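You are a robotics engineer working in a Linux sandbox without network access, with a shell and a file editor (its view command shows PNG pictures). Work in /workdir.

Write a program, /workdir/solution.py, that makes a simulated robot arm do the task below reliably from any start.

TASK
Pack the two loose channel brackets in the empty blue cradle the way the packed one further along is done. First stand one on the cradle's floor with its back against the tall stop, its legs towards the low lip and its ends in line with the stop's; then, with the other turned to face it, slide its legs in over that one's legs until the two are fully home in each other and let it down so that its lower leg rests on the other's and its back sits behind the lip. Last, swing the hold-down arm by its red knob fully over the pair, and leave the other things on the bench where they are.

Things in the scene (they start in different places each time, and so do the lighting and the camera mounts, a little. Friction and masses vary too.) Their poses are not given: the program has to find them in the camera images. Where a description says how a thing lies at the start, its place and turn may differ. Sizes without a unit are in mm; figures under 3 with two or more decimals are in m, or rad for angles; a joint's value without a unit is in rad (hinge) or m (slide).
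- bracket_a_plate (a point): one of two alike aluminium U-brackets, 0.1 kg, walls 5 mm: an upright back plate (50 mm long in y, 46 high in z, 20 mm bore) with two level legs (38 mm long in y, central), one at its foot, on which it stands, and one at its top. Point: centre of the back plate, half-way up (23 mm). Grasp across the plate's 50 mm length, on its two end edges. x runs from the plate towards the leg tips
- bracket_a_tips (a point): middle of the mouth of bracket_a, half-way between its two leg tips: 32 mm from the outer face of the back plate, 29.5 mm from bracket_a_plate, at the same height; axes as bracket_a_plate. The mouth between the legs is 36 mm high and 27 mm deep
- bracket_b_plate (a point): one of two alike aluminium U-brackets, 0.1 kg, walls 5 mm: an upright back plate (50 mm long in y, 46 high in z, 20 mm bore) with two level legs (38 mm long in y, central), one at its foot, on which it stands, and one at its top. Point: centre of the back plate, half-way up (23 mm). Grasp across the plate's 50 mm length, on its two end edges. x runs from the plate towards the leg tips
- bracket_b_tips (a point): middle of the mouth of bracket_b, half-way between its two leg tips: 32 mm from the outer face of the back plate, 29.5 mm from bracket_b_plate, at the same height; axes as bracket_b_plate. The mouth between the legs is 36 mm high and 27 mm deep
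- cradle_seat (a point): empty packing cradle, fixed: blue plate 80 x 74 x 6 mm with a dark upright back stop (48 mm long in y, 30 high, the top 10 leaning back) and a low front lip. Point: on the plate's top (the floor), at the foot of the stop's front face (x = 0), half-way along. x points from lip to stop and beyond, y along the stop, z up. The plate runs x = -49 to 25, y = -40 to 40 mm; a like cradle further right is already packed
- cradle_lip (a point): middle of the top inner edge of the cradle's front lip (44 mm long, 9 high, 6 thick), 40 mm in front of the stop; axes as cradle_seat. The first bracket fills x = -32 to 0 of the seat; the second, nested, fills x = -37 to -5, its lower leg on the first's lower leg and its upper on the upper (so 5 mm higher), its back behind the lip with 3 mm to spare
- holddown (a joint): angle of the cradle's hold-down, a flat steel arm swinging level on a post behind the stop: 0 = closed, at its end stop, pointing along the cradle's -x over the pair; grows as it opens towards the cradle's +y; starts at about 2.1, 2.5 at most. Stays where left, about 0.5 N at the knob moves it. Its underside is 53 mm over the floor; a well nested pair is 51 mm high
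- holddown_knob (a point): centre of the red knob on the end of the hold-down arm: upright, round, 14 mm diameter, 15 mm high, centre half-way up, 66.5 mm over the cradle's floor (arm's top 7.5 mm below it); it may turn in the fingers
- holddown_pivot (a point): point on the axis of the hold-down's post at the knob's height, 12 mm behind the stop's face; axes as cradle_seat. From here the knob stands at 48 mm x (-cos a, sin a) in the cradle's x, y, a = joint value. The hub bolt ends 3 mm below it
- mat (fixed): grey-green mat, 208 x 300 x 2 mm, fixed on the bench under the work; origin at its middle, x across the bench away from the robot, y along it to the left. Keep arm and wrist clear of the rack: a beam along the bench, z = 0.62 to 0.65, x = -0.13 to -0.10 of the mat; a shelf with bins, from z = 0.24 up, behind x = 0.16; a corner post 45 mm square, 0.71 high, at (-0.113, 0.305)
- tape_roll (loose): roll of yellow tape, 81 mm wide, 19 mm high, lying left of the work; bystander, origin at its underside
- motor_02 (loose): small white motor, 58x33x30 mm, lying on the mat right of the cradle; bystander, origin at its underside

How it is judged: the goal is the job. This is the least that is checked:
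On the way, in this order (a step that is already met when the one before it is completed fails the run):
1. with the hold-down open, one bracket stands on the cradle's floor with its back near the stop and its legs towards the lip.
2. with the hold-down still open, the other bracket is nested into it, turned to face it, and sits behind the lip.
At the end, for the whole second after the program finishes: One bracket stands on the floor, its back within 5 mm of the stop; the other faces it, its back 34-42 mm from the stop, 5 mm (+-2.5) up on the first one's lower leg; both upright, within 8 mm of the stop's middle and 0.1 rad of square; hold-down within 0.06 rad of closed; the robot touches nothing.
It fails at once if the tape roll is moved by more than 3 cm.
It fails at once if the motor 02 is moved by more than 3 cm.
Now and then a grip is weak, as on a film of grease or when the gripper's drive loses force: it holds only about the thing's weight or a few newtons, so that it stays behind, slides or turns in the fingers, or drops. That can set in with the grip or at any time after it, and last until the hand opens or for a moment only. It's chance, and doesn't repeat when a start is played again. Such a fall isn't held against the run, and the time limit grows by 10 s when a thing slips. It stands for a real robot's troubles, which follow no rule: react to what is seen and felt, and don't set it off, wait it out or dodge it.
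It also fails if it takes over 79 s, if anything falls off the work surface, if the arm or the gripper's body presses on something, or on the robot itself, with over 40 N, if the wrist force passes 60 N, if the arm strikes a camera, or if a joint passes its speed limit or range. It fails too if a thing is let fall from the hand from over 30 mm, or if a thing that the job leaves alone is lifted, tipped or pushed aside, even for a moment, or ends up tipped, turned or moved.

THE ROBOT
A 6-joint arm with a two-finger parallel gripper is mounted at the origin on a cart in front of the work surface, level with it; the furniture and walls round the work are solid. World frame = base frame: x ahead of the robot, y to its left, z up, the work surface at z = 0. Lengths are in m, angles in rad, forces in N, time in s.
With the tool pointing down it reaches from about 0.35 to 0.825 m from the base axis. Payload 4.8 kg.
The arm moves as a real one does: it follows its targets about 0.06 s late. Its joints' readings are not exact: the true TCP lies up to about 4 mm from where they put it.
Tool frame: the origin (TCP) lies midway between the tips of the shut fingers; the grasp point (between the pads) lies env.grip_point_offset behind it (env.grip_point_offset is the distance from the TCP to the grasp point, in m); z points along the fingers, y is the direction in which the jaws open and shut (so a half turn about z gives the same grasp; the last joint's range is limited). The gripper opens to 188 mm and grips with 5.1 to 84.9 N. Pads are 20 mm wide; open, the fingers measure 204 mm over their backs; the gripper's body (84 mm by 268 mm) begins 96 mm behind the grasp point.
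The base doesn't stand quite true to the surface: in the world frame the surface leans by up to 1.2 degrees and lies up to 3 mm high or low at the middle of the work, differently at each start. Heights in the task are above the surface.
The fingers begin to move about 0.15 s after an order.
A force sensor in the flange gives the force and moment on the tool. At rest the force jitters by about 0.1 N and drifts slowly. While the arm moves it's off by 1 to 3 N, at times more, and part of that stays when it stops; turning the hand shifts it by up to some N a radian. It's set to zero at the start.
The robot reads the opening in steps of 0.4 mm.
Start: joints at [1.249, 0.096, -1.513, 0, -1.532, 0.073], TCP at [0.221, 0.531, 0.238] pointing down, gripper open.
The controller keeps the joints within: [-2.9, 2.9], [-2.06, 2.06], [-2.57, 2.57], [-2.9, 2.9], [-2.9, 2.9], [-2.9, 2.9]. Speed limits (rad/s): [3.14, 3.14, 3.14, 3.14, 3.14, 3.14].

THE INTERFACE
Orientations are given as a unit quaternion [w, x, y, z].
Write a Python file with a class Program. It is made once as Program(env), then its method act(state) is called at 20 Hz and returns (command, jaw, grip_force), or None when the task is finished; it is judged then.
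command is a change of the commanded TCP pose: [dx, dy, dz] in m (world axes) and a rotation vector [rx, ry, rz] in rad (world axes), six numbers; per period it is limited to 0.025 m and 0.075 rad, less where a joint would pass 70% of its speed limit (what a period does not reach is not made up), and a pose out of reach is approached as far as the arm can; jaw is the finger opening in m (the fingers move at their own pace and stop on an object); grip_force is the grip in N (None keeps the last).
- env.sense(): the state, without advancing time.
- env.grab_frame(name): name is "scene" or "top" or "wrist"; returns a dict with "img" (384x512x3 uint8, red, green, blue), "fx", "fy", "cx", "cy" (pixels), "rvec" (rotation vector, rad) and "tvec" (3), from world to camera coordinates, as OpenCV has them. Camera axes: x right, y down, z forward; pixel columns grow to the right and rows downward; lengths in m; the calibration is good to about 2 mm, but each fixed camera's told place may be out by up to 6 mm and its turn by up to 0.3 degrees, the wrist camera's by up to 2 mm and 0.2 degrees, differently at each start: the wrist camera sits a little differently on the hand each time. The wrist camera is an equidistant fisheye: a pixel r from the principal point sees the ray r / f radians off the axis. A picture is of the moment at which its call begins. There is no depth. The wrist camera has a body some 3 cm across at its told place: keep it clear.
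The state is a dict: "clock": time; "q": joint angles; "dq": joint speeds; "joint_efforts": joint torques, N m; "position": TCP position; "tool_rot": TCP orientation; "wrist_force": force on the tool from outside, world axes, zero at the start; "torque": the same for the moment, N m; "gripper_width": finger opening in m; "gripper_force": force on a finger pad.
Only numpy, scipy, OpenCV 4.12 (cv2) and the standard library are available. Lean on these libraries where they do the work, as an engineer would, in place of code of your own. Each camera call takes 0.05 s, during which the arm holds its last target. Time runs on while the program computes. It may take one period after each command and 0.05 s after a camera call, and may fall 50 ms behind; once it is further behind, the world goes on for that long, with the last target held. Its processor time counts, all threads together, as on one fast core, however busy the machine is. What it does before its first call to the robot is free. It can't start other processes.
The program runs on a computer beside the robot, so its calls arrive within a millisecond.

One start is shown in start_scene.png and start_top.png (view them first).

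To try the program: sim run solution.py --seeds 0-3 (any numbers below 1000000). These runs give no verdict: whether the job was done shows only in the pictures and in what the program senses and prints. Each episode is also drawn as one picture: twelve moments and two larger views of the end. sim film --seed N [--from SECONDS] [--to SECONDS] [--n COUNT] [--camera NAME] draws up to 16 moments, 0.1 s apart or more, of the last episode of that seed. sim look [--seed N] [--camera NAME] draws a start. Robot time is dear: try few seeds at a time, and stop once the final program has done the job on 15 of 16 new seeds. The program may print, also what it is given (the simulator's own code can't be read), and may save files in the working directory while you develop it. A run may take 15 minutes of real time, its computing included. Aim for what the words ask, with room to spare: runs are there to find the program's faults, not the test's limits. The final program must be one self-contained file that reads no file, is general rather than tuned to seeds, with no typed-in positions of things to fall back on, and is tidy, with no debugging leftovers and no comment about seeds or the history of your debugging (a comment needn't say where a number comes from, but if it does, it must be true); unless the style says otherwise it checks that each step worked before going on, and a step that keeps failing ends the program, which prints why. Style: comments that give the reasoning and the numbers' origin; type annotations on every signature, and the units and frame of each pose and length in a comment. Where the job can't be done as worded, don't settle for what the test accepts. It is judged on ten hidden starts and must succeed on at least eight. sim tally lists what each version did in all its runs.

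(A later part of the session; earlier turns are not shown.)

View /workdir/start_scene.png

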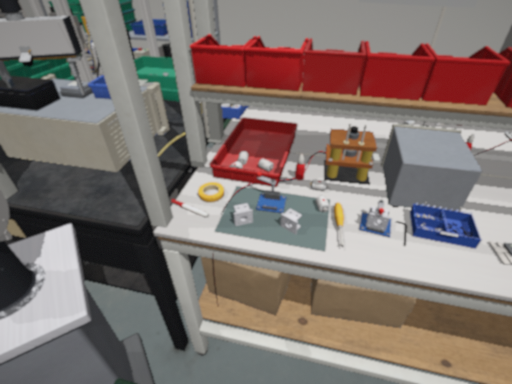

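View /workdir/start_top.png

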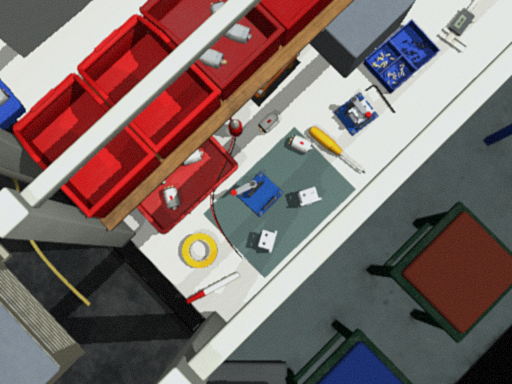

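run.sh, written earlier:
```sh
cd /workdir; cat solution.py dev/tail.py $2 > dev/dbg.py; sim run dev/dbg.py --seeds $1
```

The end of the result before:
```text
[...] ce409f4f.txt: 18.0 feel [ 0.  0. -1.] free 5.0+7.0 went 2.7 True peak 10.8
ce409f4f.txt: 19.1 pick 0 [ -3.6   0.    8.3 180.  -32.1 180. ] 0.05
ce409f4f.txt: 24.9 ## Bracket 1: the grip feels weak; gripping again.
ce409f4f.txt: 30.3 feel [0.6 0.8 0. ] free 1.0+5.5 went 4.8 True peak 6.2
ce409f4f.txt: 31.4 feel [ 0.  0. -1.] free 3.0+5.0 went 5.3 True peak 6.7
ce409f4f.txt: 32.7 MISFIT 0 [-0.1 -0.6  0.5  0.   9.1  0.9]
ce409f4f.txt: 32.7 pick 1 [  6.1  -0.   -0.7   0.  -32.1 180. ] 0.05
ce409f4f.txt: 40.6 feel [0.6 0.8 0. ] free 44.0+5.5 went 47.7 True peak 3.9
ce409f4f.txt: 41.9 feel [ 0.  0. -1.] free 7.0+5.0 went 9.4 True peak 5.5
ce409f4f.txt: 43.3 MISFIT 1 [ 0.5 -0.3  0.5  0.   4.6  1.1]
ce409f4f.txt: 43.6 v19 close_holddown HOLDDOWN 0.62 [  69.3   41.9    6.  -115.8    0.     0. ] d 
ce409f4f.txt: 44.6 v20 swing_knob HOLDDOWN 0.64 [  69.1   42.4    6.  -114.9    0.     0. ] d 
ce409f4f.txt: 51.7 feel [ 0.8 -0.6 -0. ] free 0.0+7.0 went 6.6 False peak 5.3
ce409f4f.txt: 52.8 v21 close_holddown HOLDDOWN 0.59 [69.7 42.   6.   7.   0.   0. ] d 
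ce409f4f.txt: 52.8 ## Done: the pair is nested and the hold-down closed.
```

```bash
cd /workdir; sed -n 5,14p data/r_ce409f4f.txt; sed -n 14,24p data/r_8a148146.txt; python3 dev/tr.py a52b529c 44.5 51.6 | awk 'NR%3==0'; python3 dev/tr.py ce409f4f 16.9 18.3| awk 'NR%2==0'; python3 dev/show.py ce409f4f 4 5 6 7 8 9 10 11
```

View /workdir/pics/m.png

```text
  9.0 pick 0 [  0.   -0.    1.5   0.    0.  180. ] 0.05
 10.8 v4 pick BRACKET 0.83 [-53.8 -43.6  23.4   3.4   0.    0. ] d [ 0.5 -0.2  0.   0.5  0.   0. ]
 12.7 v5 <genexpr> BRACKET 0.90 [-53.3 -44.4  23.8   3.8   0.1   0. ] d [ 0.4 -0.8  0.4  0.4  0.1  0. ]
 12.7 v5 <genexpr> BRACKET 0.92 [-53.4 -44.4  23.4   3.9   0.    0. ] d [ 0.4 -0.9  0.   0.5  0.   0. ]
 12.7 held [ 0.7 -0.9 -0.3  0.4 -0.  -0. ] 0.049649 29.99900758266449
 13.2 v6 carry BRACKET 0.91 [-54.4 -42.1  29.4   3.9   0.3   0.4] d [ 0.1  0.   0.2 -0.   0.1 -0. ]
 17.0 v7 carry BRACKET 0.86 [ -57.   -39.2   30.7 -172.6    3.3   -0.4] d [ 0.9  0.  -1.7 -0.3  3.3 -0. ]
 18.0 feel [ 0.  0. -1.] free 5.0+7.0 went 2.7 True peak 10.8
 19.1 pick 0 [ -3.6   0.    8.3 180.  -32.1 180. ] 0.05
 23.0 v8 pick BRACKET 0.91 [ -54.6  -40.9   23.  -172.5    0.     0. ] d [-1.6  3.  -0.  -0.4  0.   0. ]
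 23.2 v8 pick BRACKET 0.89 [-54.  -45.1  23.  171.5   0.    0. ] d [-3.1  2.7  0.  -0.2  0.   0. ]
 25.1 v9 <genexpr> BRACKET 0.94 [-54.4 -45.5  23.8 171.3  -0.5   0. ] d [ 0.4  0.5  0.8 -0.2 -0.5  0. ]
 25.1 v9 <genexpr> BRACKET 0.92 [-54.2 -45.6  23.  171.2   0.    0. ] d [ 0.2  0.5  0.  -0.3  0.   0. ]
 25.1 held [ 0.7  1.5 -0.3 -0.1 -0.1 -0. ] 0.049649 29.999631643295288
 25.7 v10 carry BRACKET 0.93 [-54.3 -44.9  43.  171.2  -0.4  -0.1] d [ 0.  -0.   0.3 -0.   0.  -0. ]
 27.4 v11 carry BRACKET 0.78 [ 54.6  17.8  44.7 171.8  -0.1   0.1] d [ 0.6 -0.1  0.4  0.1  0.4  0. ]
 27.4 v11 pack CRADLE 0.72 [61.3 17.9  6.  -8.1  0.   0. ] d [-0.3  0.9  0.   0.2  0.   0. ]
 29.0 feel [ 0.8  0.6 -0. ] free 1.0+5.5 went 8.5 False peak 1.2
 30.3 feel [-0.  0. -1.] free 3.0+5.0 went 8.7 False peak 3.4
 31.7 v12 inspect CRADLE 0.80 [61.2 18.2  6.  -8.5  0.   0. ] d [-0.1  0.2  0.  -0.3  0.   0. ]
 31.7 v12 inspect BRACKET 0.91 [ 55.8  18.3  29.6 171.7   0.4   0. ] d [2.9 0.7 0.6 0.2 0.4 0. ]
44.62 [39.9 44.2 69.5] [ 0.6 -0.3  0.4] [ 0.4  1.5 -2.9] 17.1 0.0
44.77 [39.9 44.2 69.5] [ 0.8 -0.   0.4] [-0.2  1.6 -1.8] 13.6 8.0
44.92 [38.5 45.  69.5] [ 2.1 -0.8  0.3] [-1.1  1.7  0.6] 13.6 8.0
45.07 [34.7 47.1 69.5] [ 4.2 -1.7  0.2] [-0.6  1.   1.3] 13.6 8.0
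45.22 [28.7 49.5 69.5] [ 6.  -2.   0.2] [-1.5  0.6  1.6] 13.6 8.0
45.37 [21.1 51.5 69.5] [ 8.3 -1.9  0.2] [-0.6  0.   0.1] 13.6 8.0
45.52 [12.5 52.3 69.5] [ 9.4 -0.8  0.1] [-0.9 -0.4  1.9] 13.6 8.0
45.67 [ 3.9 51.6 69.5] [9.9 0.6 0.1] [1.6 0.3 0.8] 13.6 8.0
45.82 [-4.1 49.7 69.5] [9.6 1.9 0. ] [1.5 1.1 2.6] 13.6 8.0
45.97 [-10.5  47.1  69.5] [9.1 3.1 0. ] [ 1.5 -0.8  3.4] 13.6 8.0
46.12 [-15.   44.6  69.5] [ 8.3  3.7 -0. ] [ 2.2 -1.3  3. ] 13.6 8.0
46.27 [-17.1  43.2  69.5] [ 7.   3.5 -0. ] [ 2.2 -2.4  2.8] 13.6 8.0
46.42 [-17.3  43.1  69.5] [ 5.9  3.  -0. ] [ 2.4 -2.2  3.1] 13.6 8.0
46.57 [-17.3  43.1  69.5] [ 5.6  1.  -1.6] [ 3.7 -5.3 -1.4] 18.6 0.0
46.72 [-17.3  43.1  69.5] [ 3.1  0.6 -2. ] [ 3.5 -2.4 -2.9] 31.5 0.0
46.87 [-17.2  43.   69.5] [ 1.7  0.7 -1.5] [ 2.4 -2.6 -2.8] 31.8 0.0
47.02 [-16.9  42.7  69.5] [ 1.8  2.  -3.3] [ 3.1 -2.7 -3.7] 31.8 0.0
47.17 [-16.4  42.2  69.5] [ 1.   1.3 -2.9] [ 2.6 -4.1 -2.4] 31.8 0.0
47.32 [-15.8  41.6  69.5] [ 0.2  0.5 -2.6] [ 1.7 -2.2 -2.8] 31.8 0.0
47.47 [-15.2  40.9  69.5] [-2.8 -2.4 -2.2] [ 0.4 -2.7 -2.7] 31.8 0.0
47.62 [-14.5  40.2  69.5] [-2.7 -2.2 -1.8] [ 0.9 -0.2 -3.4] 31.8 0.0
47.77 [-13.9  39.7  69.5] [-4.2 -3.8 -1.4] [-0.6  0.9 -3.8] 31.8 0.0
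47.92 [-13.5  39.2  69.5] [-4.5 -3.4 -0.9] [ 0.3  1.7 -2.8] 31.8 0.0
48.07 [-13.3  39.   69.5] [-2.6  0.2 -0.4] [-0.8  2.2 -3.4] 31.8 0.0
48.22 [-13.2  39.   69.5] [ 0.5  2.5 -0.3] [ 0.7  3.6 -2.8] 31.8 0.0
48.37 [-13.2  39.   69.5] [-1.  -0.4 -0.4] [-0.4  2.6 -3. ] 26.9 0.0
48.52 [-13.2  39.   69.5] [ 0.2  3.3 -0.7] [-1.9  8.9  2. ] 13.3 8.0
48.67 [-14.1  38.4  69.5] [ 0.9  3.8 -0.7] [-4.1  7.6  0.8] 13.3 8.0
48.82 [-17.9  35.4  69.5] [ 2.9  5.9 -0.6] [-0.1  1.8 -3.6] 12.9 8.0
48.97 [-23.1  30.1  69.5] [ 3.6  7.6 -0.6] [-1.8  2.1 -3.1] 12.9 8.0
49.12 [-27.8  23.2  69.5] [ 3.   8.9 -0.6] [-1.3  3.  -4.5] 12.9 8.0
49.27 [-31.   16.1  69.5] [ 0.2  7.  -0.6] [-0.5  3.3 -4.6] 12.9 8.0
49.42 [-32.6  10.5  69.5] [-1.1  5.6 -0.7] [ 0.8  1.9 -3.5] 12.9 8.0
49.57 [-33.    8.3  69.5] [-2.3  2.1 -0.6] [-0.4  0.9 -4.3] 12.9 8.0
49.72 [-33.    8.3  69.5] [-2.8  0.  -0.6] [ 0.5  1.  -5.2] 12.9 8.0
49.87 [-33.    7.1  69.5] [-2.9  0.5 -0.5] [-2.4  1.6 -5. ] 12.9 8.0
50.02 [-33.    5.9  69.5] [-3.1  0.3 -0.5] [-4.6  2.  -4. ] 12.9 8.0
50.17 [-33.    4.7  69.5] [-3.2  0.6 -0.5] [-6.6  2.  -3.1] 12.9 8.0
50.32 [-33.    3.5  69.5] [-3.3  1.  -0.6] [-7.9  2.2 -2.5] 12.9 8.0
50.47 [-32.9   2.3  69.5] [-3.4  1.3 -0.6] [-9.2  1.7 -1.5] 12.9 8.0
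50.62 [-32.9   1.1  69.5] [-3.5  1.7 -0.6] [-10.5   1.4  -0.9] 12.9 8.0
50.77 [-32.9  -0.1  69.5] [-3.6  2.  -0.6] [-11.4   1.8  -0.7] 12.9 8.0
50.92 [-32.9   2.   69.5] [-3.7 -1.2 -0.6] [-12.3   0.6  -0.9] 12.9 8.0
51.07 [-32.9   2.   69.5] [-3.7 -0.7 -0.7] [-12.3   0.7   1.3] 12.9 8.0
51.22 [-32.9   2.   69.5] [ 0.9 -4.1 -1. ] [ 0.2 -4.  -3.1] 26.5 1.3
51.37 [-32.9   2.   69.5] [ 2.  -3.7 -0.8] [ 0.6 -0.9 -2.2] 31.8 0.0
51.52 [-36.9  -1.6  77.3] [ 5.   2.2 -8.4] [ 1.7 -1.7 -3.8] 31.8 0.0
16.99 [-123.2  -62.8   26.8] [ 0.7 -1.1  1.1] [-4.1  1.8 -0.8] 49.6 30.0
17.14 [-123.2  -62.8   26.8] [ 0.3 -0.9  0.8] [-4.2  1.6 -0.7] 49.6 30.0
17.24 [-123.2  -62.8   26.4] [ 0.1 -0.5  1. ] [-3.4  2.2 -0.7] 49.6 30.0
17.34 [-123.2  -62.8   25. ] [ 0.1 -0.5  2.1] [-3.7  2.1 -0.5] 49.6 30.0
17.44 [-123.2  -62.8   23.6] [ 0.2 -0.7  3. ] [-3.9  1.9 -0.8] 49.6 30.0
17.54 [-123.2  -62.8   22.7] [ 0.2 -0.9  3.4] [-3.7  2.1 -0.1] 49.6 30.0
17.64 [-123.2  -62.8   21.9] [ 0.3 -1.1  4.1] [-3.1  2.1  1.1] 49.6 30.0
17.74 [-123.2  -62.8   21.1] [ 0.3 -1.1  4.7] [-3.3  2.4  2.6] 49.6 30.0
17.84 [-123.2  -62.8   20.3] [ 0.5 -1.4  4.9] [-1.9  3.   7.2] 49.6 30.0
17.94 [-123.2  -62.8   25.8] [ 0.6 -1.6 -0.8] [-1.5  3.4  9.3] 49.6 30.0
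18.04 [-123.2  -62.8   25.8] [ 0.4 -1.5 -0.8] [-2.7  2.   8.9] 49.6 30.0
18.14 [-123.2  -62.8   25.8] [ 0.4 -1.4 -0.8] [-2.3  2.5  8.6] 49.6 30.0
18.24 [-123.2  -62.8   25.8] [-0.7  1.2 -1.8] [-3.9  2.4  0.2] 62.5 0.0
```

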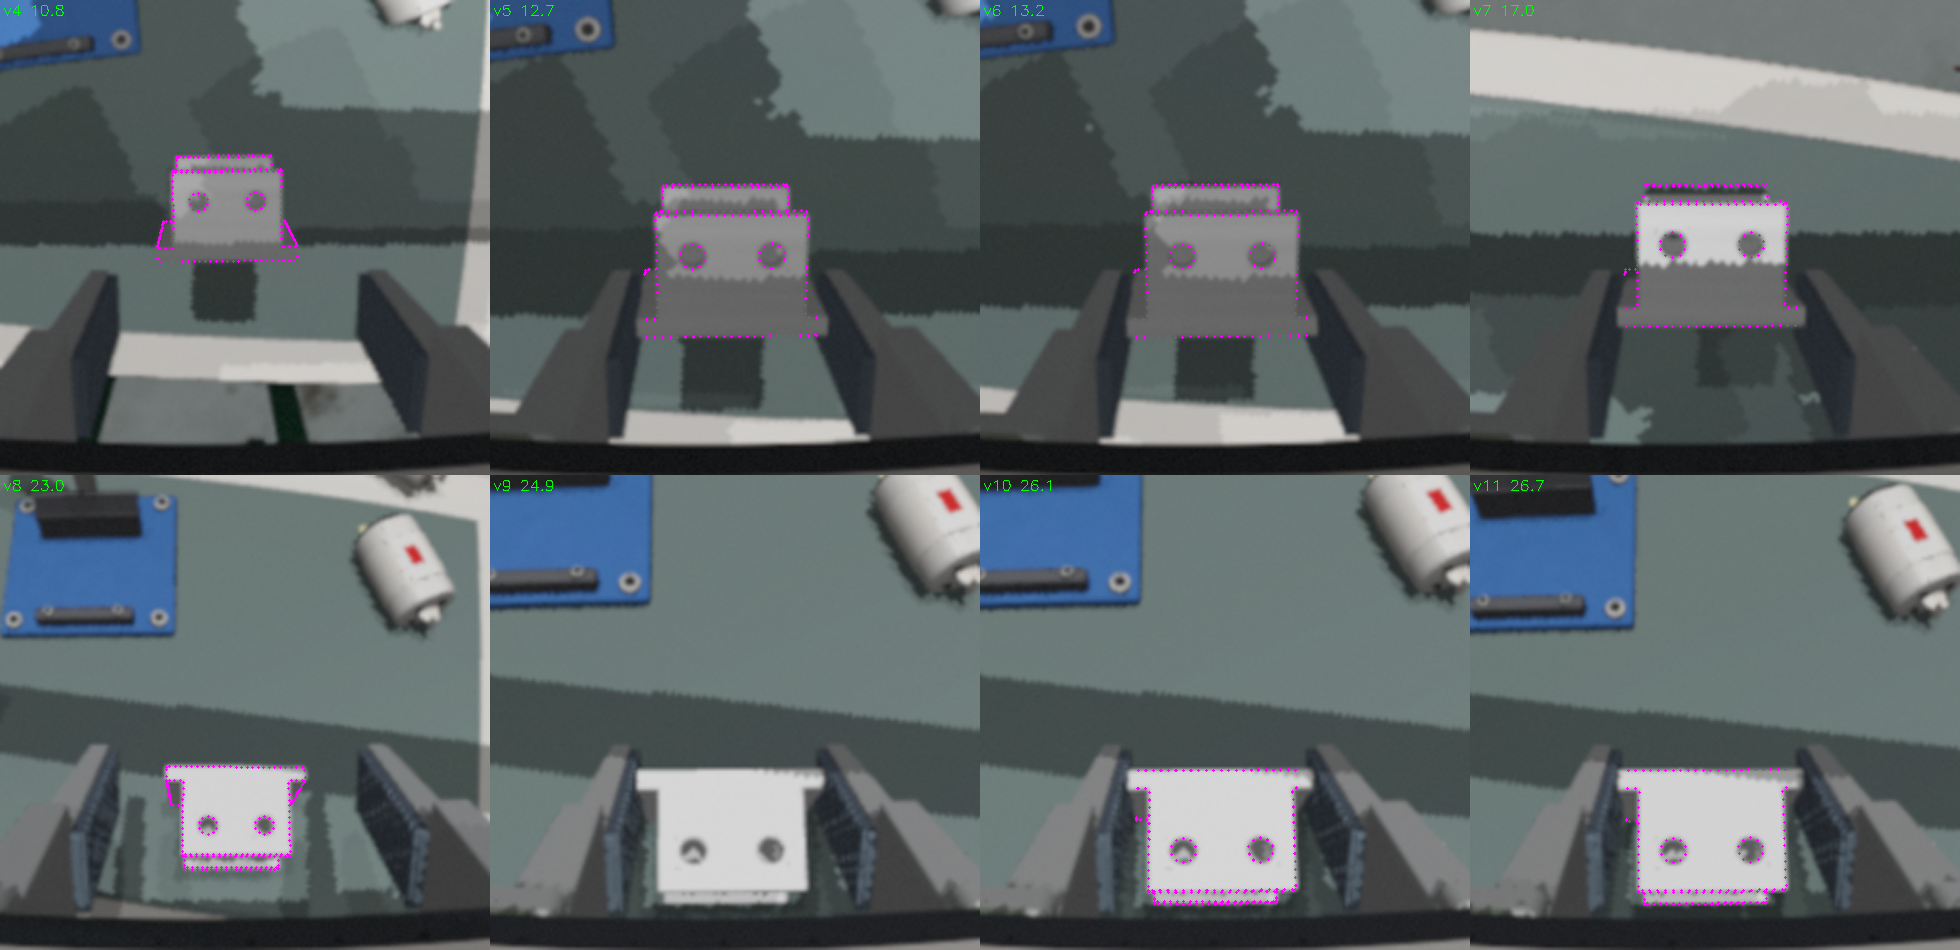

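```bash
cd /workdir; PYTHONPATH=dev python3 - <<'E'
from ed import Ed
with Ed() as e:
    e.between("        # The cubic ease peaks","            yield from self.step(goal)",'''        # Trapezoid profile: up to 1.35 rad/s (the limit is 1.5), with ramps of 0.25 s or more.
        cruise = max(length / speed, turn / 1.35, PERIOD)
        ramp = min(max(0.25, speed / 1.0), cruise + 0.1)  # 1 m/s^2
        rates = np.convolve(*(np.ones(int(np.ceil(seconds / PERIOD))) for seconds in (cruise, ramp)))
        for goal in path(np.cumsum(rates) / rates.sum()):
''')
    e.r("with ramps of 0.25 s or more.","with ramps at about 1 m/s^2.");e.r("max(0.25, speed / 1.0), cruise + 0.1)  # 1 m/s^2","max(0.25, speed / ACCELERATION), cruise + 0.1)")
    e.r("(the limit is 1.5), with ramps at about 1 m/s^2.","(the limit is 1.5); short moves get short ramps.")
    e.r("PERIOD = 0.05\n","PERIOD = 0.05\nACCELERATION = 1.0  # m/s^2; gentle, as a tenth of gravity adds little to the load on a grip\n")
    e.between("        for number, stroke in enumerate(","        yield from arm.feel(-bench.cradle[:3, 1]",'''        angle = find_holddown(view, bench.cradle)
        for number, stroke in enumerate(self.plan_strokes(angle)):
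            if number > 0:
                yield from arm.set_jaws(KNOB_WIDTH + JAW_ROOM)
            stroke = replace(stroke, angles=(angle, stroke.angles[1]))
            start, end = self.knob_path(stroke, np.array([0.0, 1.0]))
            yield from arm.move(start, speed=0.08)
            yield from arm.wait(0.15)
            yield from arm.set_jaws(0, KNOB_FORCE)
            if abs(arm.width - KNOB_WIDTH) > 0.004:
                raise Mishap(f"the jaws shut to {arm.width * 1000:.0f} mm, not on the knob")
            yield from arm.follow(partial(self.knob_path, stroke), 0.05)
            yield from arm.wait(0.15)
            # Under load the arm stops short: go on from where the knob has really got to.
            lag = difference(arm.tool, end)[:3]
            opening = holddown_frame(bench.cradle, stroke.angles[1])[:3, 1]
            angle = stroke.angles[1] + lag @ opening / 0.048
            arm.goal = displaced(end, lag)
''')
    e.r("arm.feel(-bench.cradle[:3, 1], 0, 0.007)","arm.feel(-bench.cradle[:3, 1], 0, 0.048 * max(angle, 0) + 0.003)")
    e.r("import dataclass\n","import dataclass, replace\n")
    e.r("slide - 0.003, 0.0055","slide - 0.003, 0.005")
    e.r("norm(slip[:3]) > 0.0035 or norm(slip[3:]) > 0.08","norm(slip[:3]) > 0.003 or norm(slip[3:]) > 0.06")
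E
cat > dev/inj.py <<'E'

# ---- fault injection: the jaws are loosened for a moment, unknown to the program
_P1=Program
class Program(_P1):
    cur=None; t0=None
    def pick(self,i,g):
        self.cur=(i,any(g is x for x in PACKING_GRIPS[i]))
        return (yield from _P1.pick(self,i,g))
    def act(self,st):
        if self.t0 and st['clock']<self.t0+.6: st['gripper_width']=min(st['gripper_width'],self.w)
        c=_P1.act(self,st)
        if c is None: return c
        a=self.arm
        if self.t0 is None and a.held_width and self.cur:
            x,y,z=(inv(self.bench.cradle)@a.tool)[:3,3]*1e3
            k=CASES[_name()] if isinstance(CASES,dict) else CASES
            if {'lift0':self.cur==(0,True) and z>40,'lip0':self.cur==(0,True) and x>-62,'over0':self.cur==(0,True) and x>-35,'carry1':self.cur==(1,True) and z>33,
                'slide1':self.cur==(1,True) and abs(y)<4 and x>-66,'late1':self.cur==(1,True) and abs(y)<4 and x>-46}[k]:
                self.t0=st['clock']; self.w=a.width; print('INJECT',k)
        if self.t0 and st['clock']<self.t0+.25: return c[0],self.w+.003,c[2]
        return c
E
(cat dev/inj.py; echo "CASES={'8a148146':'lift0','1f266bf5':'lip0','ce409f4f':'carry1','a52b529c':'slide1','57751e5b':'late1','a9309430':'over0'}") > dev/inj1.py; mv data/r_* old/; bash dev/run.sh 3-8 dev/inj1.py | head -90
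```

```text
seed 3: ran (29.58 s, 2.13 s of it while the program computed)
  peaks (forces smoothed over 0.04 s; joint_speed as a share of its limit): {'wrist_N': 17.98, 'joint_speed': 0.69}
  printed:
     23.3 INJECT over0
     23.8 Bracket 1: the bracket left the grip; looking for it afresh.
     27.5 Stopped: bracket 1 is lost from sight.
    log a9309430
    [-98.2 -81.2  13.3  -0.9  -4.2 -12.8] [-75.4  47.7 -11.2   0.   -0.  681.2]
seed 4: ran (25.08 s, 1.33 s of it while the program computed)
  peaks (forces smoothed over 0.04 s; joint_speed as a share of its limit): {'wrist_N': 4.81, 'joint_speed': 0.66}
  printed:
     22.0 INJECT lift0
     22.5 Bracket 1: the bracket left the grip; looking for it afresh.
     23.8 Stopped: there is no way clear of the rack for the hand.
    log 8a148146
    [-102.   -78.1   13.2    0.7   20.     2.4] [-80.3  64.4 -11.7  -0.    0.  111.7]
seed 5: ran (30.37 s, 2.17 s of it while the program computed)
  peaks (forces smoothed over 0.04 s; joint_speed as a share of its limit): {'wrist_N': 8.65, 'joint_speed': 0.69}
  printed:
     11.1 Bracket 1: the grip feels weak; gripping again.
     24.1 INJECT lip0
     24.6 Bracket 1: the bracket left the grip; looking for it afresh.
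     28.3 Stopped: bracket 1 is lost from sight.
    log 1f266bf5
    [-95.5 -61.2  13.    1.1  -0.8   5.6] [-95.3  73.1 -11.9   0.    0.  620.2]
seed 6: ran (49.54 s, 1.74 s of it while the program computed)
  peaks (forces smoothed over 0.04 s; joint_speed as a share of its limit): {'wrist_N': 18.8, 'joint_speed': 0.65}
  printed:
     35.0 INJECT late1
     48.0 Done: the pair is nested and the hold-down closed.
    log 57751e5b
    [-0.1 -0.6  0.1 -0.   0.1  4.5] [ 0.1 -2.   0.3  0.   0.5  2.6]
seed 7: stopped at 79.00 s: out of time (79.0 s, 2.52 s of it while the program computed)
  peaks (forces smoothed over 0.04 s; joint_speed as a share of its limit): {'wrist_N': 7.89, 'joint_speed': 0.63}
  printed:
     31.6 INJECT carry1
     31.8 Bracket 2: it moved in the fingers; looking for it afresh.
    log ce409f4f
    [ 0.7 -0.1  0.1 -0.   3.6 -2.4] [ 0.4 -0.3  0.6 -0.   5.7 -5.8]
    log ce409f4f
    [ 0.7 -0.1  0.1 -0.   3.6 -2.4] [ 0.4 -0.3  0.6 -0.   5.7 -5.8]
seed 8: stopped at 79.00 s: out of time (79.0 s, 2.54 s of it while the program computed)
  peaks (forces smoothed over 0.04 s; joint_speed as a share of its limit): {'wrist_N': 10.01, 'joint_speed': 0.77}
  printed:
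     33.9 INJECT slide1
     34.3 Bracket 2: the bracket left the grip; looking for it afresh.
    log a52b529c
    [ 0.6 -0.5  0.2  0.   1.  -4.3] [ -0.1  -1.3   0.8   0.  -12.6  -4.3]
    log a52b529c
    [ 0.6 -0.5  0.2  0.   1.  -4.3] [ -0.1  -1.3   0.8   0.  -12.6  -4.3]
seed 3 drawn, picture: /workdir/pics/film_43_3.png
seed 4 drawn, picture: /workdir/pics/film_43_4.png
seed 5 drawn, picture: /workdir/pics/film_43_5.png
seed 6 drawn, picture: /workdir/pics/film_43_6.png
seed 7 drawn, picture: /workdir/pics/film_43_7.png
seed 8 drawn, picture: /workdir/pics/film_43_8.png
6 run
```

```bash
cd /workdir; for n in a9309430 1f266bf5 ce409f4f a52b529c; do echo $n; sed -n '/INJECT/,$p' data/r_$n.txt | grep -vE "genexpr|held|CRADLE|inspect" | head -28; done
python3 - <<'E'
import sys;sys.path[:0]=['/workdir','/workdir/dev']
from jid import *
out=[]
for n in 'a9309430 1f266bf5 ce409f4f a52b529c'.split():
    L=pickle.load(open('data/r_%s.pkl'%n,'rb'))
    F=[f for f in L['fits'] if len(f[0])==2 and f[0][0]>3][-1]
    for i in F[0]:
        v=View(*L['views'][i][:3]);im=cv2.resize(L['views'][i][0]['img'][30:300,90:420,::-1],None,fx=1.5,fy=1.5)
        P=apply(F[2][1],BRACKET.points)
        for u in (v.project(P[v.sees(P,[(BRACKET,F[2][1])])])-[90,30])*1.5: im[min(int(u[1]),400),min(int(u[0]),490)]=(255,0,255)
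        out.append(im)
cv2.imwrite('pics/m.png',np.vstack([np.hstack(out[:4]),np.hstack(out[4:])]))
E
sim film --seed 7 --from 31.3 --to 33.7 --n 12 --camera wrist
```

View /workdir/pics/m.png

View /workdir/pics/part_5_7.png

```text
a9309430
 23.3 ## INJECT over0
 23.8 ## Bracket 1: the bracket left the grip; looking for it afresh.
 25.0 feel [ 0.  0. -1.] free 0.0+29.4 went -0.0 True peak 12.0
 27.5 v12 job BRACKET 0.35 [  68.   -12.8   29.8 -176.    83.8 -175.7] d 
 27.5 v12 job BRACKET 0.27 [ 52.2  22.1  28.8 171.4   1.5   0. ] d [ 1.2 -1.8 -0.2  0.   1.5  0. ]
 27.5 v12 job BRACKET 0.21 [ 49.4  22.1  32.5 170.5  -1.    0. ] d [-1.  -1.4  0.5 -0.8 -1.   0. ]
 27.5 v12 job BRACKET 0.28 [ 39.4  24.   32.7 173.    0.3   0. ] d [ 3.1 -1.7 -0.3  1.7  0.3  0. ]
 27.5 ## Stopped: bracket 1 is lost from sight.
1f266bf5
 24.1 ## INJECT lip0
 24.6 ## Bracket 1: the bracket left the grip; looking for it afresh.
 25.7 feel [ 0.  0. -1.] free 0.0+29.2 went 0.5 True peak 7.4
 28.3 v13 job BRACKET 0.40 [  65.9  -18.5   33.5 -153.2   84.4 -151.8] d 
 28.3 v13 job BRACKET 0.27 [ 53.4  19.8  28.8 169.7  -1.   -0. ] d [-0.4 -1.9 -0.2  1.4 -1.  -0. ]
 28.3 v13 job BRACKET 0.25 [ 48.1  20.2  32.6 166.2  -0.    0. ] d [-0.1 -1.2  0.6 -2.1 -0.   0. ]
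 28.3 v13 job BRACKET 0.12 [ 42.1  19.6  32.7 169.7   0.7   0. ] d [-0.3  0.6 -0.3  1.3  0.7  0. ]
 28.3 ## Stopped: bracket 1 is lost from sight.
ce409f4f
 31.6 ## INJECT carry1
 31.8 v15 carry BRACKET 0.76 [-47.   94.8  39.9 -15.4  -0.1   0. ] d [-1.3  0.2 -3.1  0.  -0.4 -0. ]
 31.8 ## Bracket 2: it moved in the fingers; looking for it afresh.
 34.9 feel [ 0.  0. -1.] free 0.0+19.7 went 20.5 False peak 3.7
 37.8 v17 job BRACKET 0.82 [-80.1 103.8   4.4 145.9 -89.6  18.5] d 
 37.8 v17 job BRACKET 0.46 [23.4 35.5 34.5  7.7  3.9 -0. ] d [ 0.2 -0.1  0.5 -0.3  3.9 -0. ]
 37.8 v17 job BRACKET 0.41 [25.8 35.7 34.7  8.1 -2.5 -0. ] d [ 7.7 -0.3 -2.3  0.1 -2.5 -0. ]
 37.8 v17 job BRACKET 0.37 [12.6 34.4 36.1  7.4  2.3 -0. ] d [ 0.4  0.2 -1.9 -0.6  2.3 -0. ]
 37.8 pick 1 [ 17.9   0.   12.4 180.  -45.  180. ] 0.038
 42.4 v18 pick BRACKET 0.70 [ -79.5  105.8    2.2  133.6  -89.6 -149.2] d [-2.2  2.1  0.   0.1  0.   0. ]
 44.9 v20 carry BRACKET 0.76 [-80.1 107.8  22.  -75.1 -88.9  59.7] d [-0.   0.2  0.4 -0.1  0.4 -0. ]
 48.4 v21 carry BRACKET 0.69 [ -62.  -125.3   33.2  122.4   -0.     0.2] d [ 0.9  0.3  0.5 -0.2 -0.4  0. ]
 49.5 feel [ 0.  0. -1.] free 5.0+7.0 went 8.5 True peak 5.1
 50.6 pick 1 [  0.    0.    1.5 180.    0.  180. ] 0.05
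 51.7 v22 pick BRACKET 0.78 [ -63.9 -126.9   23.   123.1    0.     0. ] d [ 0.2  1.2  0.   0.5  0.  -0. ]
 54.0 v24 carry BRACKET 0.83 [ -63.8 -125.7   28.7  122.6   -0.2   -0. ] d [-0.1  0.   0.3 -0.1  0.  -0. ]
 56.2 v25 carry BRACKET 0.95 [ -57.9 -117.    32.5    8.3   -0.     0.4] d [-0.2  0.1  0.4  0.1 -0.  -0. ]
 57.6 feel [ 0.  0. -1.] free 5.0+7.0 went 8.6 True peak 5.7
 58.7 pick 1 [  5.1  -0.   -1.3   0.  -26.4 180. ] 0.05
 61.5 v26 pick BRACKET 0.86 [ -58.8 -118.8   23.     8.2    0.     0. ] d [-0.7 -1.8  0.   0.2  0.   0. ]
 63.9 v28 carry BRACKET 0.85 [ -58.2 -117.6   42.6    8.3    0.6    0. ] d [-0.2  0.   0.6  0.1  0.5  0. ]
 65.7 v29 carry BRACKET 0.96 [-23.8  28.5  45.2   8.    0.1  -0.2] d [ 0.1 -0.   0.4  0.2 -0.1 -0. ]
 68.6 feel [0.6 0.8 0. ] free 44.0+5.0 went 47.4 True peak 5.1
 69.8 feel [ 0.  0. -1.] free 7.0+5.0 went 9.0 True peak 5.0
 71.2 MISFIT 1 [ 0.4 -0.3  0.6  0.   5.7 -5.8]
 71.5 v31 close_holddown HOLDDOWN 0.63 [  69.5   41.9    6.  -115.2    0.     0. ] d 
 72.3 v32 swing_knob HOLDDOWN 0.66 [  69.1   42.4    6.  -114.9    0.     0. ] d 
a52b529c
 33.9 ## INJECT slide1
 34.3 ## Bracket 2: the bracket left the grip; looking for it afresh.
 37.2 v18 job BRACKET 0.80 [ 60.4  18.3  30.1 176.3  -0.5   0. ] d [ 0.3 -0.4  0.7 -0.4 -0.2  0. ]
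 37.2 v18 job BRACKET 0.77 [ -27.    24.1    4.5  -55.4  -89.6 -116.4] d 
 37.2 v18 job BRACKET 0.48 [30.4 19.8 33.9 -3.5  5.2 -0. ] d [ 1.  -0.8 -0.1 -0.1  5.2 -0. ]
 37.2 v18 job BRACKET 0.51 [32.5 19.5 34.4 -4.2 -1.3  0. ] d [ 8.2 -1.  -2.6 -0.9 -1.3  0. ]
 37.2 v18 job BRACKET 0.43 [19.2 20.5 37.4 -3.6  0.1 -0. ] d [ 0.9 -0.8 -0.6 -0.3  0.1 -0. ]
 37.2 pick 1 [ 17.9   0.   12.4 180.  -45.  180. ] 0.038
 41.6 v19 pick BRACKET 0.78 [-27.3  26.2   2.4 -37.7 -89.7  45.9] d [-2.1  2.1 -0.   0.2  0.   0. ]
 44.0 v21 carry BRACKET 0.83 [-27.2  28.2  21.7 -74.4 -88.4  82.8] d [ 0.   0.   0.4 -0.2  0.1 -0. ]
 47.1 v22 carry BRACKET 0.78 [ -61.3 -122.2   29.   134.3   -4.9   -0.6] d [ 0.8 -0.1  0.4  0.3 -0.4 -0. ]
 47.9 feel [-0.  0. -1.] free 5.0+7.0 went 4.4 True peak 4.8
 49.0 pick 1 [ -1.3  -0.    1.6   0.    6.4 180. ] 0.05
 52.1 v23 pick BRACKET 0.82 [ -59.7 -121.7   23.   135.9    0.     0. ] d [ 1.3 -1.5  0.  -4.1  0.   0. ]
 54.4 v25 carry BRACKET 0.85 [ -56.8 -115.5   29.4  138.3    1.1    0.3] d [ 0.2 -0.   0.4  0.1  0.1  0. ]
 58.2 v26 carry BRACKET 0.84 [ -56.8 -113.7   31.4   -2.6    1.5    0.6] d [0.1 0.1 0.3 0.2 0.1 0. ]
 59.4 feel [-0.  0. -1.] free 5.0+7.0 went 6.4 True peak 5.9
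 60.6 pick 1 [  6.1  -0.   -0.7   0.  -32.1 180. ] 0.05
 61.6 v27 pick BRACKET 0.86 [ -58.  -112.8   23.    -3.3    0.     0. ] d [ 0.4  1.5  0.  -0.   0.  -0. ]
 64.0 v29 carry BRACKET 0.89 [ -56.6 -109.5   42.5   -3.3    0.7    0.5] d [-0.   0.   0.3 -0.  -0.2  0. ]
 65.7 v30 carry BRACKET 0.88 [-18.6  22.7  45.1  -3.1   0.4   0.1] d [-0.   0.   0.4  0.  -0.2 -0. ]
 68.3 feel [ 0.8  0.7 -0. ] free 44.0+5.0 went 49.3 True peak 5.5
 69.8 feel [-0.  0. -1.] free 7.0+5.0 went 7.8 True peak 6.7
 71.2 MISFIT 1 [ -0.1  -1.3   0.8   0.  -12.6  -4.3]
 71.6 v32 close_holddown HOLDDOWN 0.62 [  75.7   18.6    6.  -123.4    0.     0. ] d 
 72.5 v33 swing_knob HOLDDOWN 0.68 [  75.4   19.4    6.  -122.4    0.     0. ] d 
picture: /workdir/pics/part_5_7.png
```

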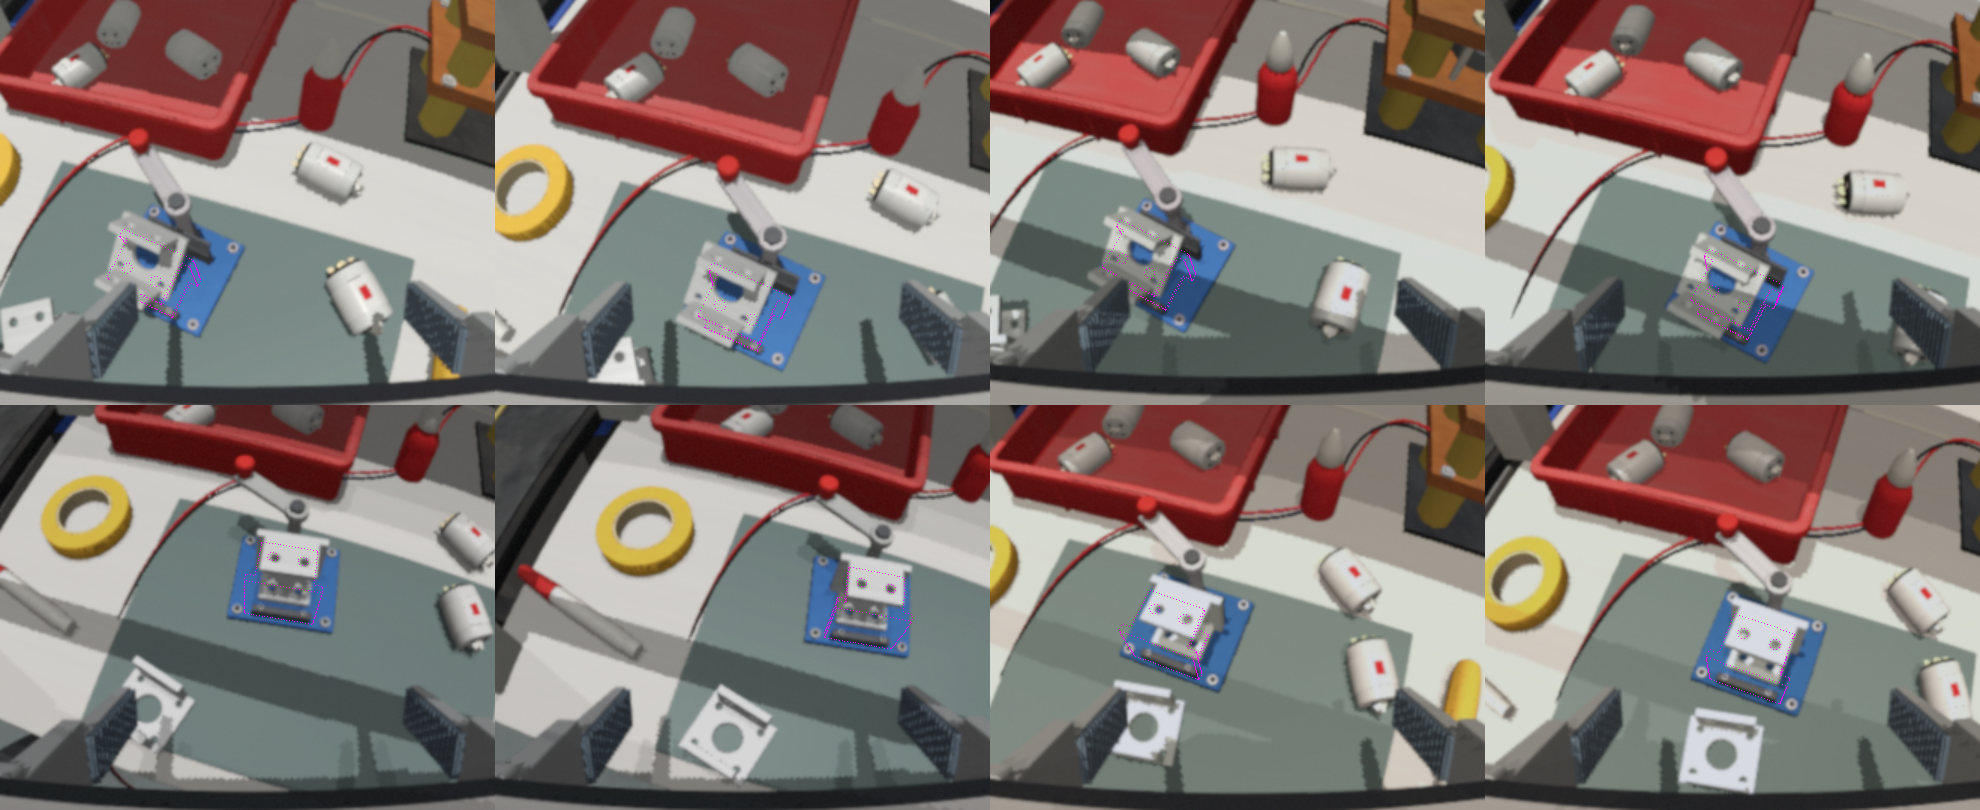

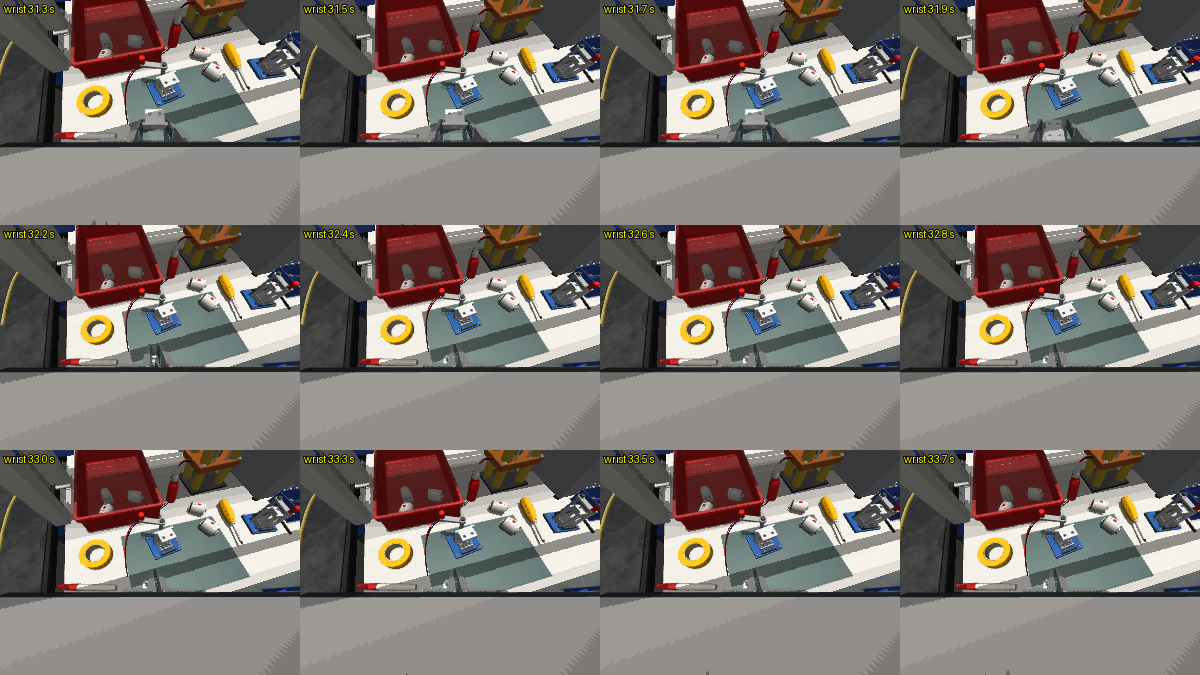

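```bash
cd /workdir; python3 - <<'E'
import sys;sys.path[:0]=['/workdir','/workdir/dev']
from jid import *
L=pickle.load(open('data/r_8a148146.pkl','rb'));mat,cr,br=L['bench'];F=[View(L['views'][i][0]) for i in(0,1)];b=Bench(find_rack(F,find_mat(F)),mat,cr)
for s,g in L['log'][-40::6]+L['log'][-1:]:print(s['clock'],(inv(mat)@g)[:3,3]*1e3,Rotation.from_matrix(g[:3,:3]).as_euler('ZYX')*57.3,reachable(g[None],b.rack,0),s['gripper_width'])
for y in (-.07,-.01):
  for yaw in (0,.3):
    T=mat@leaning((-.054-.035,-.045+y,.1),yaw,.55);print(y,yaw,reachable(T[None],b.rack,0),reachable(along([g,T]),b.rack,0))
E
```

```text
21.7833 [-49.8 -45.1  43.3] [  35.2  -31.7 -179.4] [ True] 0.049649
22.0833 [-49.5 -45.4  51.4] [  35.1  -31.8 -179.5] [ True] 0.049649
22.4333 [-36.6 -37.8  51.4] [  35.1  -31.8 -179.5] [ True] 0.049649
22.7333 [-36.6 -37.8  51.4] [  35.1  -31.8 -179.5] [ True] 0.001895
23.0333 [-36.6 -37.8  51.4] [  35.1  -31.8 -179.5] [ True] 0.013644
23.3333 [-39.3 -37.4  59.7] [  35.1  -31.8 -179.5] [ True] 0.018571
23.6333 [-51.1 -35.7  95.8] [  35.1  -31.8 -179.5] [ True] 0.018571
23.7833 [-52.4 -35.5 100.0] [  35.1  -31.8 -179.5] [ True] 0.018571
-0.07 0 [ True] [ True  True  True  True  True  True  True  True  True  True  True  True  True  True  True  True]
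-0.07 0.3 [False] [ True  True  True  True  True  True  True  True  True  True  True  True  True  True False False]
-0.01 0 [ True] [ True  True  True  True  True  True  True  True  True  True  True  True  True  True  True  True]
-0.01 0.3 [ True] [ True  True  True  True  True  True  True  True  True  True  True  True  True  True  True  True]
```

```bash
cd /workdir; PYTHONPATH=dev python3 - <<'E'
from ed import Ed
with Ed() as e:
    e.r("CRADLE = Shape(","BACK_PLATE = Shape(BRACKET.boxes[:1], 0.002)\nCRADLE = Shape(")
    e.r("""    # Joint 6 ends at 2.9 (a reserve of 1 mm counts as 0.01 rad), the elbow at a span of 0.30.
    in_range = (q6_size < 2.83 - 10 * reserve) & (span > 0.32) & (span < 0.88)
""","""    # Joint 6 ends at 2.9 (a reserve of 1 mm counts as 0.01 rad), the elbow at a span of 0.30;
    # with the tool in line with the forearm, the wrist would be singular.
    in_range = ((q6_size < 2.83 - 10 * reserve) & (span > 0.32) & (span < 0.88)
                & (norm(np.cross(end - elbow, pointing), axis=1) > 0.4 * FOREARM))
""")
    e.between("        lowest = apply(inv(self.mat) @ start","            route = self.route(lifted",'''        trial = self.raised(start, TRIAL_LIFT)
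        lowest = apply(inv(self.mat) @ trial, BRACKET.points)[:, 2].min()
        for floor in (0, 0.02, 0.058):  # its underside clears: the mat, the lip, the other bracket
            lifted = self.raised(trial, max(floor - lowest, 0))
            arrived = self.raised(end, max(floor + 0.023 - self.height(end), 0))
''')
    e.r("return [*route, end @ inv(held)]","return [trial @ inv(held), *route, end @ inv(held)]")
    e.r("        The lowest clear route is taken,","        The first is the trial lift.  Then the lowest clear route is taken,\n       ")
    e.r("JAW_ROOM = 0.018","TRIAL_LIFT = 0.008  # enough to show a weak grip, too little for a fall to topple the bracket\nJAW_ROOM = 0.018")
    e.r("bench.raised(spot, 0.008)","bench.raised(spot, TRIAL_LIFT)");e.r("self.arm.feel(-bench.up, 0.005, 0.007)","self.arm.feel(-bench.up, TRIAL_LIFT - 0.003, 0.007)")
    e.r("""        for end in waypoints:
            yield from self.follow(partial(blend, self.goal, end), speed)""",'''        """Go from waypoint to waypoint, stopping at each."""
        for end in waypoints:
            if not np.allclose(end, self.goal):
                yield from self.follow(partial(blend, self.goal, end), speed)''')
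    e.r("self.arm.move(*leg, speed=0.15)","self.arm.move(*leg, speed=0.11)")
    e.between("    def recover(self","    def close_holddown",'''    def recover(self, index: int) -> Steps:
        """Set down whatever is in the hand and find the bracket again."""
        arm, bench = self.arm, self.bench
        if arm.jaw == 0:
            yield from arm.set_jaws(0)
            if arm.width > 0.004:  # still holding it: let it down, at most to the deepest grip's height
                yield from arm.feel(-bench.up, 0, max(bench.height(arm.goal) - 0.02, 0.001))
        yield from arm.set_jaws(0.05 + JAW_ROOM)
        yield from arm.move(bench.hover(arm.goal), speed=0.15)
        # Most often it simply stands on the mat, under where it was last seen.
        last = inv(bench.mat) @ bench.brackets[index]
        guess = bench.mat @ pose((*last[:2, 3], 0.023), heading(last))
        if clearance(BRACKET.points, guess[None], bench.others(index))[0] > 0.001:
            quality, place = track([(yield from arm.look())], guess, STANDING, bench.others(index))
            if quality > 0.7:
                bench.brackets[index] = place
                return
        yield from self.look_around(index)

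    def look_around(self, index: int) -> Steps:
        """Search two pictures of the place under the hand for a bracket, however it lies."""
        arm, bench = self.arm, self.bench
        x, y, _ = apply(inv(bench.mat) @ arm.goal, (0, 0, 0.03))
        area = bench.mat @ pose((x - 0.015, y, 0))
        arm.jaw = 0.15
        views = []
        for side in (-0.055, 0.005):
            options = np.array([area @ leaning((-0.035, side, TRAVEL_HEIGHT), yaw, lean)
                                for lean in (0.35, 0.5, 0.65) for yaw in (0, 0.3, -0.3, 0.6)])
            for tool in options[reachable(options, bench.rack)][:1]:
                yield from self.travel(tool)
                views.append((yield from arm.look()))
        views = views or [(yield from arm.look())]
        # The other bracket may have been knocked if it is near; it has to be known first,
        # so that its edges are not taken for the lost one's.
        other = 1 - index
        knocked = False
        if norm(difference(bench.brackets[other], area)[:2]) < 0.08:
            quality, bench.brackets[other] = track(views, bench.brackets[other], NEARLY_LEVEL,
                                                   bench.others(other))
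            knocked = quality < MIN_SUPPORT
        for lost in (index, other) if knocked else (index,):
            others = bench.others(lost)
            guesses = search(views, BRACKET, area, (0.07, 0.06), RESTING, 0.00177, others)
            fits = [best_fit(views, BRACKET, guesses[:10], ANYHOW, others)]
            # Nested brackets share most edges, so the search misses them: try the seat and two
            # places up on the lip as well, and believe them if the back plate shows there.
            for shift in ((0, 0, 0), (-0.005, 0, 0.003), (-0.011, 0, 0.004)):
                quality, place = track(views, bench.cradle @ displaced(SEATS[lost], shift),
                                       NEARLY_LEVEL, others)
                if support(views, BACK_PLATE, place, [(BRACKET, place), *others]) > 0.35:
                    fits.append((quality, place))
            quality, bench.brackets[lost] = max(fits, key=lambda f: f[0])
            if quality < MIN_SUPPORT:
                raise Failure(f"bracket {lost + 1} is not to be found in a pose it can be picked from")

''')
E
cat > dev/g3.py <<'E'
from mc import *
for f,ids in [('old/r_ce409f4f',[18,19]),('old/r_8a148146',[17]),('old/r_a52b529c',[17]),('old/r_1f266bf5',[18]),('old/r_a9309430',[21]),('data/r_ce409f4f',[16,17]),('data/r_a52b529c',[17,18])]:
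    L=pickle.load(open(f+'.pkl','rb'));mat,cr,br=L['bench'];V=[View(*L['views'][i][:3]) for i in ids];o=[(CRADLE,cr),(BRACKET,br[0])]
    for sh in ((0, 0, 0), (-0.005, 0, 0.003)):
        q,p=track(V,cr@displaced(SEATS[1],sh),NEARLY_LEVEL,o);print(f,round(q,2),round(support(V,BACK_PLATE,p,[(BRACKET,p)]+o),2))
print(sum(not reachable(along([b.mat@leaning((-.085,-.1,.12),0,.25),b.mat@leaning((-.085,.03,.12),0,.4)]),b.rack,0).all() for b in (layout() for _ in range(200))))
E
export OPENBLAS_NUM_THREADS=1; python3 dev/g3.py; sed -i 's/r\[1\]@h/r[2]@h/' dev/dry.py; python3 dev/dry.py all 150 3 &  for m in 1back 1lip 1on 1front 0any; do python3 dev/dry.py $m 10 0 | cut -c1-170| tail -3; done; wait
```

```text
old/r_ce409f4f 0.74 0.7
old/r_ce409f4f 0.73 0.68
old/r_8a148146 0.62 0.62
old/r_8a148146 0.64 0.61
old/r_a52b529c 0.71 0.65
old/r_a52b529c 0.68 0.61
old/r_1f266bf5 0.71 0.8
old/r_1f266bf5 0.68 0.8
old/r_a9309430 0.73 0.7
old/r_a9309430 0.61 0.51
data/r_ce409f4f 0.45 0.38
data/r_ce409f4f 0.41 0.36
data/r_a52b529c 0.48 0.37
data/r_a52b529c 0.47 0.37
0
0.0 cpu 0.0 [ 0.0  0.0] [] Failure('bracket 2 lies so that no grip on it is within reach') [-44.2 -63.9  25.4] [-62.2 107.6 -23.0]
0.0 cpu 0.0 [ 0.0  0.0] [] Failure('bracket 2 lies so that no grip on it is within reach') [-59.0 -37.0  32.6] [-46.5 119.1   5.3]
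1back fails 2 of 10 time [  0.0  31.8  32.4  32.4]
1lip fails 0 of 10 time [ 8.4  8.5  8.5  8.5]
1on fails 0 of 10 time [ 8.5  8.5  8.5  8.6]
1front fails 0 of 10 time [ 8.2  8.2  8.2  8.2]
0.0 cpu 0.0 [ 0.0  0.0] [] Failure('bracket 1 lies so that no grip on it is within reach') [-49.7 -36.3  32.9] [-61.3  97.0  17.3]
0any fails 1 of 10 time [  0.0  14.3  19.7  20.5]
36.6 cpu 0.2 [ 46.2  89.6] [(0, 0.032), 'h8/4', (0, 0.05), 'h20/4', (1, 0.05), 'h20/4'] 
39.5 cpu 0.1 [ 48.0  89.5] [(0, 0.05), 'h8/4', (0, 0.05), 'h20/4', (1, 0.05), 'h20/4'] 
39.7 cpu 0.1 [ 47.9  89.6] [(0, 0.05), 'h7/4', (0, 0.05), 'h20/4', (1, 0.05), 'h20/4'] 
all fails 0 of 150 time [ 35.6  39.0  39.8  47.7]
```

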